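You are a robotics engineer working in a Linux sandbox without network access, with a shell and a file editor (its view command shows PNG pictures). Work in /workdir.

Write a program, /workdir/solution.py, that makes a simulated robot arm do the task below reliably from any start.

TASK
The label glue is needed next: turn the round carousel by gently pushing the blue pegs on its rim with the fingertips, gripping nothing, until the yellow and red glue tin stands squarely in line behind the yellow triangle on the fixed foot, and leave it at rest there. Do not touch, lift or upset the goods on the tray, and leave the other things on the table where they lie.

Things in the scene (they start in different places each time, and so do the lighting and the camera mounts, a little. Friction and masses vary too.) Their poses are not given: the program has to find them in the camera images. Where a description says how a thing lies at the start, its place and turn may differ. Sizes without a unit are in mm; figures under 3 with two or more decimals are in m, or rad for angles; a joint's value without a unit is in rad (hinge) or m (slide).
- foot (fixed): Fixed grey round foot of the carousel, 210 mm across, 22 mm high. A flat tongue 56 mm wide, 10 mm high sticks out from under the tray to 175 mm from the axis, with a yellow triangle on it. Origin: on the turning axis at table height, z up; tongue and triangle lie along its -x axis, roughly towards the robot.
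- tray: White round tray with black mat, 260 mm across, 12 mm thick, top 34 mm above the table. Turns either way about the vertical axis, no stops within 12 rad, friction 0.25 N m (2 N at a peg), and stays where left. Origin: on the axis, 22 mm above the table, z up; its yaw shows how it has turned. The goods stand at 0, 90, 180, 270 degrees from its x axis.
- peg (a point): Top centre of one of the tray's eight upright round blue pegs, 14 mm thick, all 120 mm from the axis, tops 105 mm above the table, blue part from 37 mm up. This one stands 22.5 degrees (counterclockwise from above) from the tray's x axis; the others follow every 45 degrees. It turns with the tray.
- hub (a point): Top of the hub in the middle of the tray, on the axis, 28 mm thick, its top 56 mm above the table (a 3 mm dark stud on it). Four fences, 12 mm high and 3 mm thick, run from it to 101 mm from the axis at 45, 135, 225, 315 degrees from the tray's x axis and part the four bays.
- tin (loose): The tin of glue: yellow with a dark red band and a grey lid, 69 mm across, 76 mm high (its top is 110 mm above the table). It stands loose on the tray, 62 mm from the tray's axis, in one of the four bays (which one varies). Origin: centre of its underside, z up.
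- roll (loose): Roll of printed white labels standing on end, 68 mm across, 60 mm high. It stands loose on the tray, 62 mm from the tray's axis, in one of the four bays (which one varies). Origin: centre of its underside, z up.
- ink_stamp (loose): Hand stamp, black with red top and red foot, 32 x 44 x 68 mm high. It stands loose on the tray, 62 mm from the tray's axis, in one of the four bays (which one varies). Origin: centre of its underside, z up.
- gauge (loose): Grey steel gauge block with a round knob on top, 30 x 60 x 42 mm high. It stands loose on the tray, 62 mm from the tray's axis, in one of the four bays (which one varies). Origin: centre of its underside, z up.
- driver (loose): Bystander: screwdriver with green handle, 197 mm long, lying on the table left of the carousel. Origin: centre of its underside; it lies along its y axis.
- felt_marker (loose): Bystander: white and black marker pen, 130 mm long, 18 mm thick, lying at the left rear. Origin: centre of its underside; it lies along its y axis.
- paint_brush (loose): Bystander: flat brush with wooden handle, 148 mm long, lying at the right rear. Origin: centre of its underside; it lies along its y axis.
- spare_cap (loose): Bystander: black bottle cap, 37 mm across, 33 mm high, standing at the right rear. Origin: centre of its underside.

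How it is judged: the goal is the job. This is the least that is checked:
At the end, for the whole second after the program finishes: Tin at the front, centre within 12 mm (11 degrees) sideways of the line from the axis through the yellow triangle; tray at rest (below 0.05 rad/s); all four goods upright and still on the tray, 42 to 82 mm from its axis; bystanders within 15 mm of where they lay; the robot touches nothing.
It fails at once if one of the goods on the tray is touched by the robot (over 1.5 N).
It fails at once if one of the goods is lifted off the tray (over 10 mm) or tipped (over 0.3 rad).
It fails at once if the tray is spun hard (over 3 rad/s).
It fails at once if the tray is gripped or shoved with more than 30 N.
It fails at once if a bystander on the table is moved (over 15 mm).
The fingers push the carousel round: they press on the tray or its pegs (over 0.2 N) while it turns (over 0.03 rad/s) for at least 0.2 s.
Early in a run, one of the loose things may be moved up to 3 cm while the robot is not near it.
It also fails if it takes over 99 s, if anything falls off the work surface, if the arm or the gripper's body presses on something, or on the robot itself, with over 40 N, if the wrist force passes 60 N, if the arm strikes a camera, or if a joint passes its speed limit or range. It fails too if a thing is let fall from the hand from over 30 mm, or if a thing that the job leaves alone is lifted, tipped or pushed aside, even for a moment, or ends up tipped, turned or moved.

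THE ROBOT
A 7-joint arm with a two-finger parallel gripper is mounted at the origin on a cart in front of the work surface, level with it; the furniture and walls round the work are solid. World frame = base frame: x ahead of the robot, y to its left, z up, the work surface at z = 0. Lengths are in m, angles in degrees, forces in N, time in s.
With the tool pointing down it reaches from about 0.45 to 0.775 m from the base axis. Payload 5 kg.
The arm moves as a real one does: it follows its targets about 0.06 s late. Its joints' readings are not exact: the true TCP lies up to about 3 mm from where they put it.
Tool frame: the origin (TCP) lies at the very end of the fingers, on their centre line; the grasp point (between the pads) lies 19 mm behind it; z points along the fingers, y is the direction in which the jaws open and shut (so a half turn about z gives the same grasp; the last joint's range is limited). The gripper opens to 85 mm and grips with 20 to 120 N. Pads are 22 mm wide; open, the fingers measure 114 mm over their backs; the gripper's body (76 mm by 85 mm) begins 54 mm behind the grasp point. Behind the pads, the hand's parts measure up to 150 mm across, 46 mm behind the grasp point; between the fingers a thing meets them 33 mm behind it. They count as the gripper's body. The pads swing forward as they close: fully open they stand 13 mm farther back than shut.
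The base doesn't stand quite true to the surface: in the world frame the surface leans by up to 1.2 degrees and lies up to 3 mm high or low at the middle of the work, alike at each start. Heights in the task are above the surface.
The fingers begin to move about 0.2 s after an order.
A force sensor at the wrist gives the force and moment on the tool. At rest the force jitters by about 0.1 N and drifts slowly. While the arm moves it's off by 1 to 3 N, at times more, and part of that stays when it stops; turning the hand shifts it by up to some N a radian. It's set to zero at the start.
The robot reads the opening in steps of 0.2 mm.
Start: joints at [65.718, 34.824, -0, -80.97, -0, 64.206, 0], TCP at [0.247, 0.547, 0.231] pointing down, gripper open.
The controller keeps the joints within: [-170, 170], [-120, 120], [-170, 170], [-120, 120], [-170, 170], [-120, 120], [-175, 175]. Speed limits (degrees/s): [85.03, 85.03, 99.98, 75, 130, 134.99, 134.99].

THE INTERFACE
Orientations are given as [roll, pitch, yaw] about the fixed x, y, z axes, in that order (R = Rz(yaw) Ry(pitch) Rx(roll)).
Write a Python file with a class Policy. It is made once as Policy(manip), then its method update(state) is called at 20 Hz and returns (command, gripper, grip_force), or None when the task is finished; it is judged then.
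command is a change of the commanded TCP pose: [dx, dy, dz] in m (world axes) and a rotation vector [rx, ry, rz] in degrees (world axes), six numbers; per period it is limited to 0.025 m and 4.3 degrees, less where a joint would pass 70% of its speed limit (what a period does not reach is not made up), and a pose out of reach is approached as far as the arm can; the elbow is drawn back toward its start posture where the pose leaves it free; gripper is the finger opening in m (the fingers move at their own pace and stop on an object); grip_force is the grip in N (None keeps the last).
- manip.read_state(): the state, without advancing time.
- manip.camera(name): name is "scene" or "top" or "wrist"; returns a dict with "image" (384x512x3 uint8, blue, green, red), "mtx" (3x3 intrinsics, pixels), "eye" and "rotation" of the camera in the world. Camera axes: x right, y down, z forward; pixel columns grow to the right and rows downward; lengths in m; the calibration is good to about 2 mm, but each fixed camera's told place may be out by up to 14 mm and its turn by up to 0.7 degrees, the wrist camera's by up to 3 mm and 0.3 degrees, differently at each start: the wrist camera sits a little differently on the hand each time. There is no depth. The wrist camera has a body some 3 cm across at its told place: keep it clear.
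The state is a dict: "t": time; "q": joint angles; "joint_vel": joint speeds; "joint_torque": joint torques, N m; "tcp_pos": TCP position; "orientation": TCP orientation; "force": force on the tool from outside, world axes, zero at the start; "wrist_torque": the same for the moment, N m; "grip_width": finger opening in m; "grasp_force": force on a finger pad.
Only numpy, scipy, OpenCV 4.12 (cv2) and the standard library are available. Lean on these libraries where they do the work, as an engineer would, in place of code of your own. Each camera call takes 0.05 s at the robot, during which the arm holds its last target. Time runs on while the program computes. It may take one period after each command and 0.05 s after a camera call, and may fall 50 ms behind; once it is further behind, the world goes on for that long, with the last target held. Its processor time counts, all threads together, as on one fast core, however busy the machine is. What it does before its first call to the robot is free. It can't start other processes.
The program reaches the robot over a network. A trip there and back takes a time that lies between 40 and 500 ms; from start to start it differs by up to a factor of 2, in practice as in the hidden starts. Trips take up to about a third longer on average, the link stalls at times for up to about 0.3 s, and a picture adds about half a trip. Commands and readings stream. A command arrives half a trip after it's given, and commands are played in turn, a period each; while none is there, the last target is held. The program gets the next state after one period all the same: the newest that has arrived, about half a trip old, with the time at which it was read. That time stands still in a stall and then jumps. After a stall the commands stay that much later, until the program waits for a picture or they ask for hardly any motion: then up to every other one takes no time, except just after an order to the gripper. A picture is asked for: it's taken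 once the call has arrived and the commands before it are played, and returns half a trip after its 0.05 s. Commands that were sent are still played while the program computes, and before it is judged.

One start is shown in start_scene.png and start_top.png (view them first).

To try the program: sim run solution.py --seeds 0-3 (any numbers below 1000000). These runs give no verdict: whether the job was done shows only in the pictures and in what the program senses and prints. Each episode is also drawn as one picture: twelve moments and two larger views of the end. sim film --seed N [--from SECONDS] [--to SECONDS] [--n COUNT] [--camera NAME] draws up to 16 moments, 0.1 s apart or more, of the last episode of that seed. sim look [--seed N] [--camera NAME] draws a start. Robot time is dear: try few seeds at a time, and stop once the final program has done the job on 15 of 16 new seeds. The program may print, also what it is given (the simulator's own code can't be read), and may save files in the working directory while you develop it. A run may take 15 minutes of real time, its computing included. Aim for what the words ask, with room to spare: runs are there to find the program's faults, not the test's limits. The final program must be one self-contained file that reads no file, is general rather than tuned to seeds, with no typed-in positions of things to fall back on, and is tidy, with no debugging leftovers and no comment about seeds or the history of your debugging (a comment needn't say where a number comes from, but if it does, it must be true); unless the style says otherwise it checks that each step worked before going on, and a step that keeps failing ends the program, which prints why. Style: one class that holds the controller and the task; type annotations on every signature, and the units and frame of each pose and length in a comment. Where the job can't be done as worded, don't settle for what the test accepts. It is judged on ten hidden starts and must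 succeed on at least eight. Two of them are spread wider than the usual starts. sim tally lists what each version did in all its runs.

View /workdir/start_scene.png

View /workdir/start_top.png

```bash
cd /workdir; ls -la; sim --help; sim run --help; sim look --help; sim film --help; nproc; python3 -c "import cv2,scipy;print(cv2.__version__,scipy.__version__)"
```

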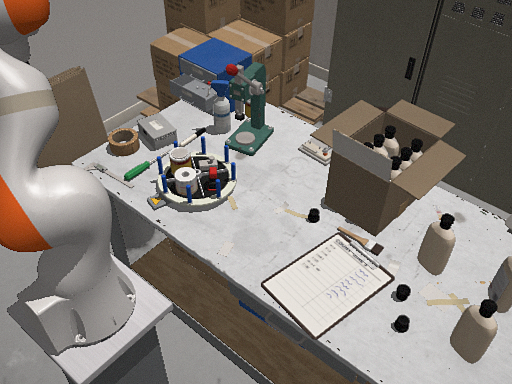

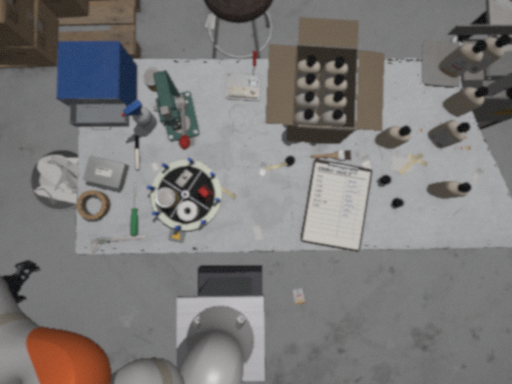

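```text
total 652
drwxr-xr-x  3 agent agent   4096 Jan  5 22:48 .
drwxr-xr-x 23 root  root    4096 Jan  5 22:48 ..
drwxr-xr-x  2 agent agent   4096 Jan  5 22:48 pics
-rw-r--r--  1 agent agent 367852 Jan  1  1970 start_scene.png
-rw-r--r--  1 agent agent 284118 Jan  1  1970 start_top.png
usage: sim [-h] {run,look,film,tally} ...

positional arguments:
  {run,look,film,tally}

options:
  -h, --help            show this help message and exit
usage: sim run [-h] [--seeds SEEDS] [--film] program

positional arguments:
  program

options:
  -h, --help     show this help message and exit
  --seeds SEEDS
  --film
usage: sim look [-h] [--seed SEED] [--camera CAMERA]

options:
  -h, --help       show this help message and exit
  --seed SEED
  --camera CAMERA
usage: sim film [-h] [--seed SEED] [--from START] [--to STOP] [--n N]
                [--camera CAMERA]

options:
  -h, --help       show this help message and exit
  --seed SEED
  --from START
  --to STOP
  --n N
  --camera CAMERA
4
4.12.0 1.16.1
```

```bash
cd /workdir; for s in 0 1 2 3 4 5; do sim look --seed $s --camera top; done; sim look --seed 0 --camera wrist; sim look --seed 0 --camera scene; ls pics; sim tally
```

```text
picture: /workdir/pics/look_1.png
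picture: /workdir/pics/look_2.png
picture: /workdir/pics/look_3.png
picture: /workdir/pics/look_4.png
picture: /workdir/pics/look_5.png
picture: /workdir/pics/look_6.png
picture: /workdir/pics/look_7.png
picture: /workdir/pics/look_8.png
look_1.png
look_2.png
look_3.png
look_4.png
look_5.png
look_6.png
look_7.png
look_8.png
no runs yet
```

```bash
cd /workdir; python3 -c "
import cv2,numpy as np
I=[cv2.imread(f'pics/look_{i}.png') for i in range(1,9)]
print([i.shape for i in I])
I=[cv2.resize(i,(512,384)) for i in I]+[I[0][:384,:512]*0]
cv2.imwrite('pics/m.png',np.vstack([np.hstack(I[k:k+3]) for k in (0,3,6)]))"
```

View /workdir/pics/m.png

```text
[(384, 512, 3), (384, 512, 3), (384, 512, 3), (384, 512, 3), (384, 512, 3), (384, 512, 3), (384, 512, 3), (384, 512, 3)]
```

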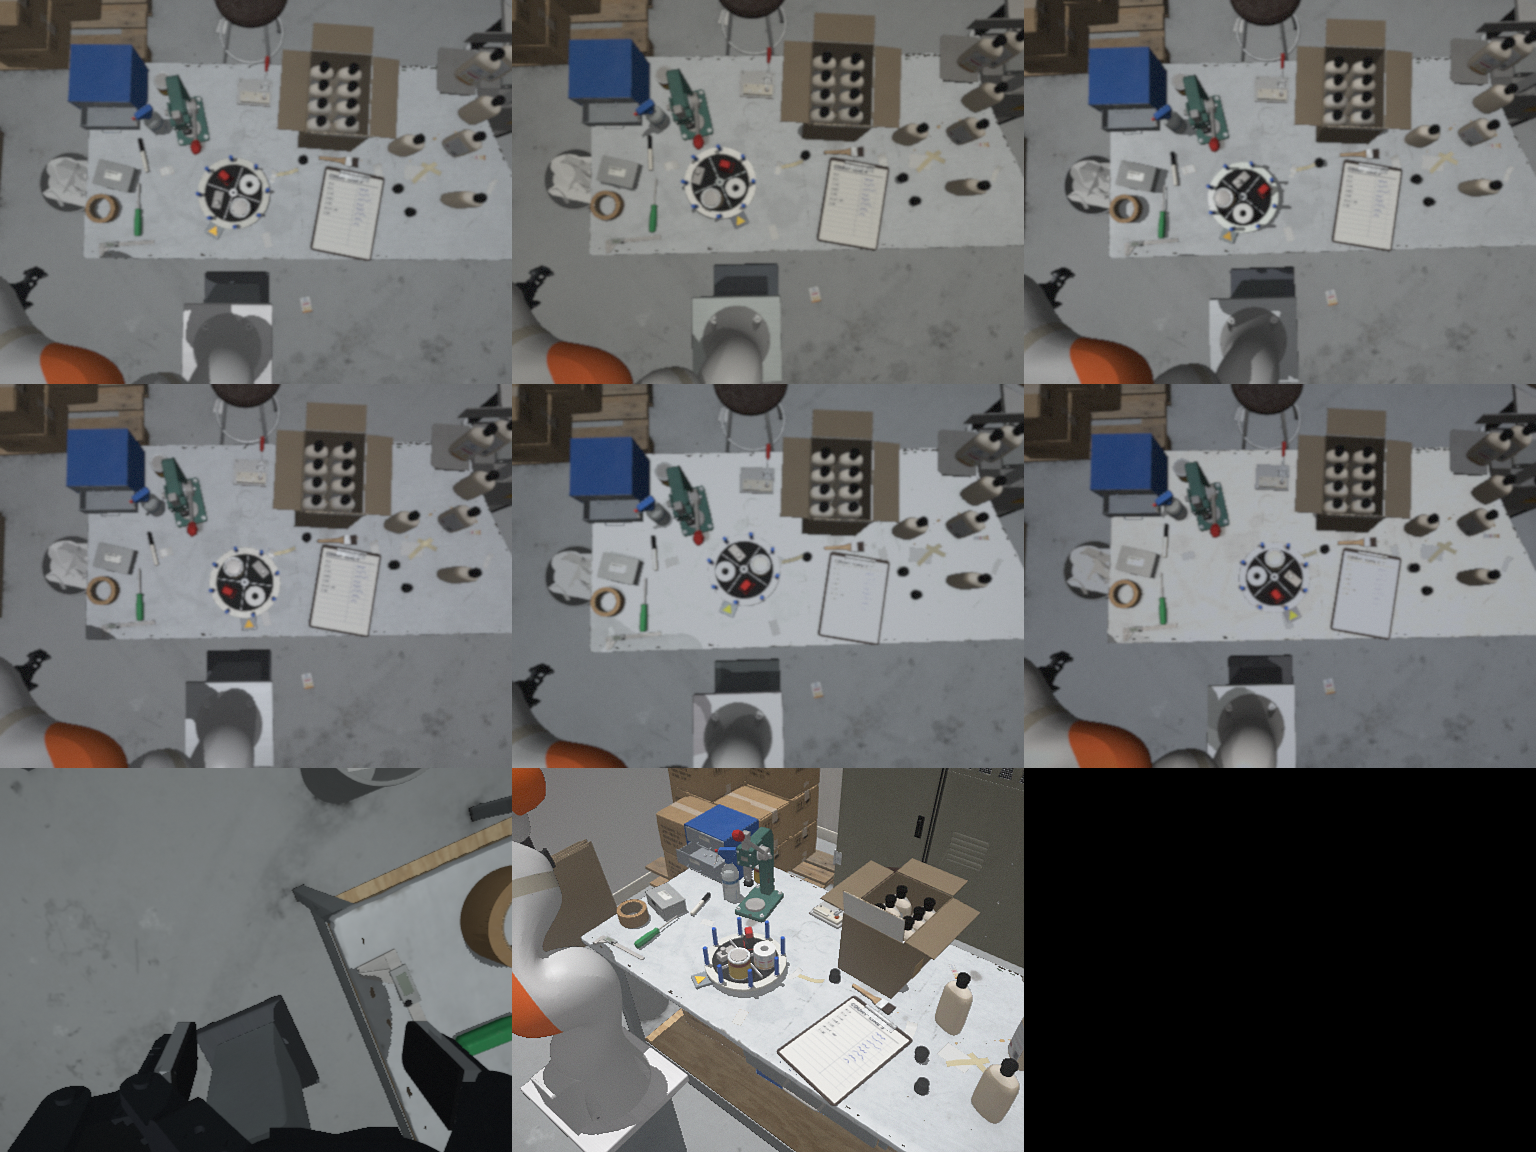

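```bash
cd /workdir; mkdir -p d; cat > probe.py <<'E'
import numpy as np,pickle,time
np.set_printoptions(precision=4,suppress=True)
class Policy:
    def __init__(s,m): s.m=m
    def update(s,st):
        c={n:s.m.camera(n) for n in('top','scene','wrist')}
        print(st)
        for n in c: print(n,{k:v for k,v in c[n].items() if k!='image'})
        print(s.m.read_state()['t'])
        pickle.dump((st,c),open(f'd/start_{time.time():.0f}.pkl','wb'))
E
sim run probe.py --seeds 1; ls d
```

```text
seed 1: ran (2.84 s)
  peaks (forces smoothed over 0.04 s; joint_speed as a share of its limit): {'wrist_N': 0.02, 'joint_speed': 0.0}
  printed:
    {'t': 0.0, 'q': array([ 65.7183,  34.8244,   0.    , -80.9704,   0.    ,  64.2057,
            -0.    ]), 'joint_vel': array([-0.1019,  0.0046,  0.1384,  0.1083,  0.0679,  0.0771,  0.0609]), 'joint_torque': array([ -0.2305, -57.8374,  -0.5473,  24.0292,  -0.6574,  -0.0323,
             0.0043]), 'tcp_pos': array([0.2467, 0.5469, 0.2313]), 'orientation': array([-180.    ,    0.0006,   65.7183]), 'force': array([0., 0., 0.]), 'wrist_torque': array([ 0.0062, -0.0143,  0.0042]), 'grasp_force': 0.0, 'grip_width': 0.085413}
    top {'mtx': array([[380.0756,   0.    , 255.0354],
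           [  0.    , 380.0756, 186.568 ],
           [  0.    ,   0.    ,   1.    ]]), 'eye': array([ 0.4571, -0.0891,  1.3889]), 'rotation': array([-176.7217,   -0.5289,  -91.086 ])}
    scene {'mtx': array([[508.708 ,   0.    , 258.3072],
           [  0.    , 508.708 , 194.6738],
           [  0.    ,   0.    ,   1.    ]]), 'eye': array([-0.2602, -0.7925,  1.1578]), 'rotation': array([-134.4984,    0.1945,  -50.6424])}
    wrist {'mtx': array([[346.4472,   0.    , 254.9813],
           [  0.    , 346.4472, 192.2467],
           [  0.    ,   0.    ,   1.    ]]), 'eye': array([0.2596, 0.6186, 0.3742]), 'rotation': array([163.9694,   0.0284, -24.3072])}
    1.3333
1 run
start_1799215194.pkl
```

```bash
cd /workdir; python3 -c "
import cv2,numpy as np,pickle,glob
st,c=pickle.load(open(glob.glob('d/start*')[0],'rb'))
a=cv2.resize(c['top']['image'][40:250,100:350],None,fx=4,fy=4,interpolation=cv2.INTER_CUBIC)
b=cv2.resize(c['scene']['image'][40:250,150:400],None,fx=4,fy=4,interpolation=cv2.INTER_CUBIC)
cv2.imwrite('pics/m.png',np.hstack([a,b]))"
```

View /workdir/pics/m.png

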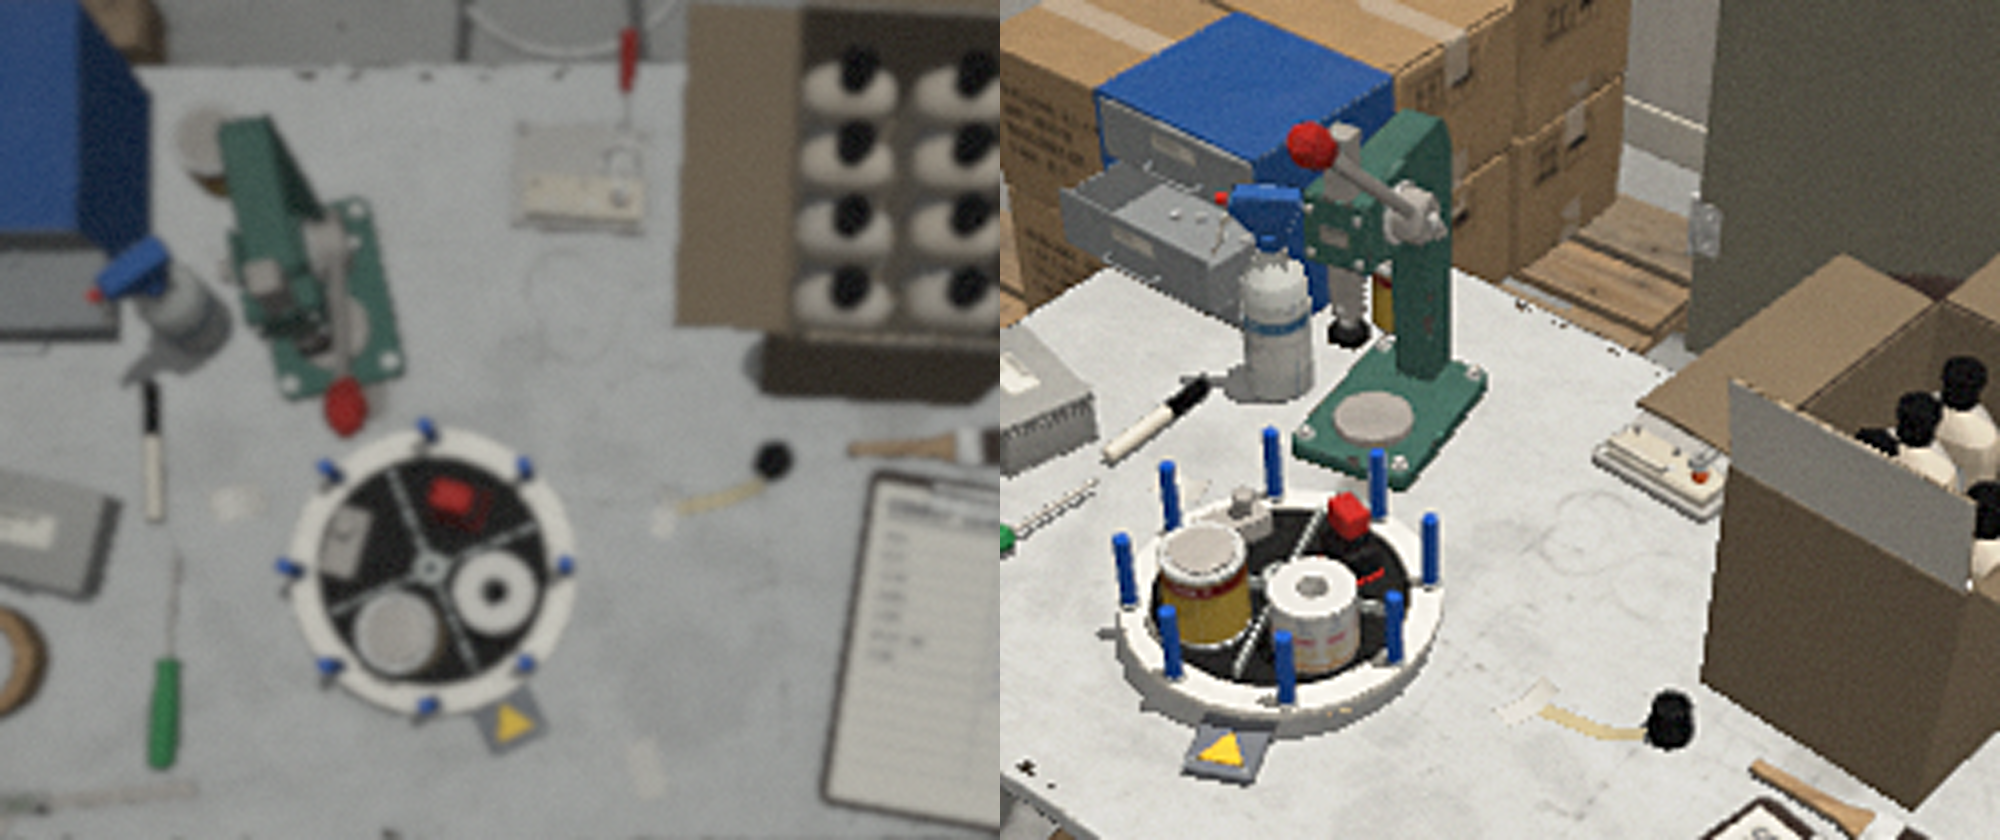

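```bash
cd /workdir; cat > tri.py <<'E'
import cv2,numpy as np,pickle,glob
from scipy.spatial.transform import Rotation as R
np.set_printoptions(precision=3,suppress=True)
st,c=pickle.load(open(sorted(glob.glob('d/start*'))[0],'rb'))
def ray(c,uv):
    d=R.from_euler('xyz',c['rotation'],degrees=True).apply(np.linalg.solve(c['mtx'],[*uv,1]));return d/np.linalg.norm(d)
def tri(a,b):
    A=0;B=0
    for cam,uv in((c['top'],(100+a[0]/4,40+a[1]/4)),(c['scene'],(150+(b[0]-1000)/4,40+b[1]/4))):
        d=ray(cam,uv);P=np.eye(3)-np.outer(d,d);A=A+P;B=B+P@cam['eye']
    return np.linalg.solve(A,B)
for n,a,b in[('knob',(345,405),(1311,146)),('ram',(262,275),(1345,130)),('presstop',(268,118),(1440,115)),('nozzle',(95,296),(1221,198)),('tri',(512,724),(1222,750)),('peg rear',(425,425),(1377,453)),('peg front',(425,708),(1167,610)),('tin',(395,632),(1203,550)),('flap',(677,325),(1637,403)),('boxcorner',(797,335),(1732,381)),('pressbase',(405,372),(1403,482))]: print(n,tri(a,b))
for uv in[(186,195),(234,192),(220,197),(245,198),(250,192)]:
    d=ray(c['top'],uv);print(c['top']['eye']+d*(0.05-c['top']['eye'][2])/d[2])
E
python3 tri.py
```

```text
knob [0.643 0.073 0.396]
ram [0.748 0.139 0.334]
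presstop [0.877 0.148 0.284]
nozzle [0.769 0.303 0.197]
tri [ 0.42  -0.011  0.016]
peg rear [0.678 0.054 0.104]
peg front [0.439 0.055 0.108]
tin [0.503 0.08  0.108]
flap [ 0.732 -0.156  0.226]
boxcorner [ 0.708 -0.242  0.302]
pressbase [0.742 0.081 0.016]
[0.508 0.141 0.05 ]
[ 0.516 -0.028  0.05 ]
[0.499 0.021 0.05 ]
[ 0.494 -0.067  0.05 ]
[ 0.515 -0.085  0.05 ]
```

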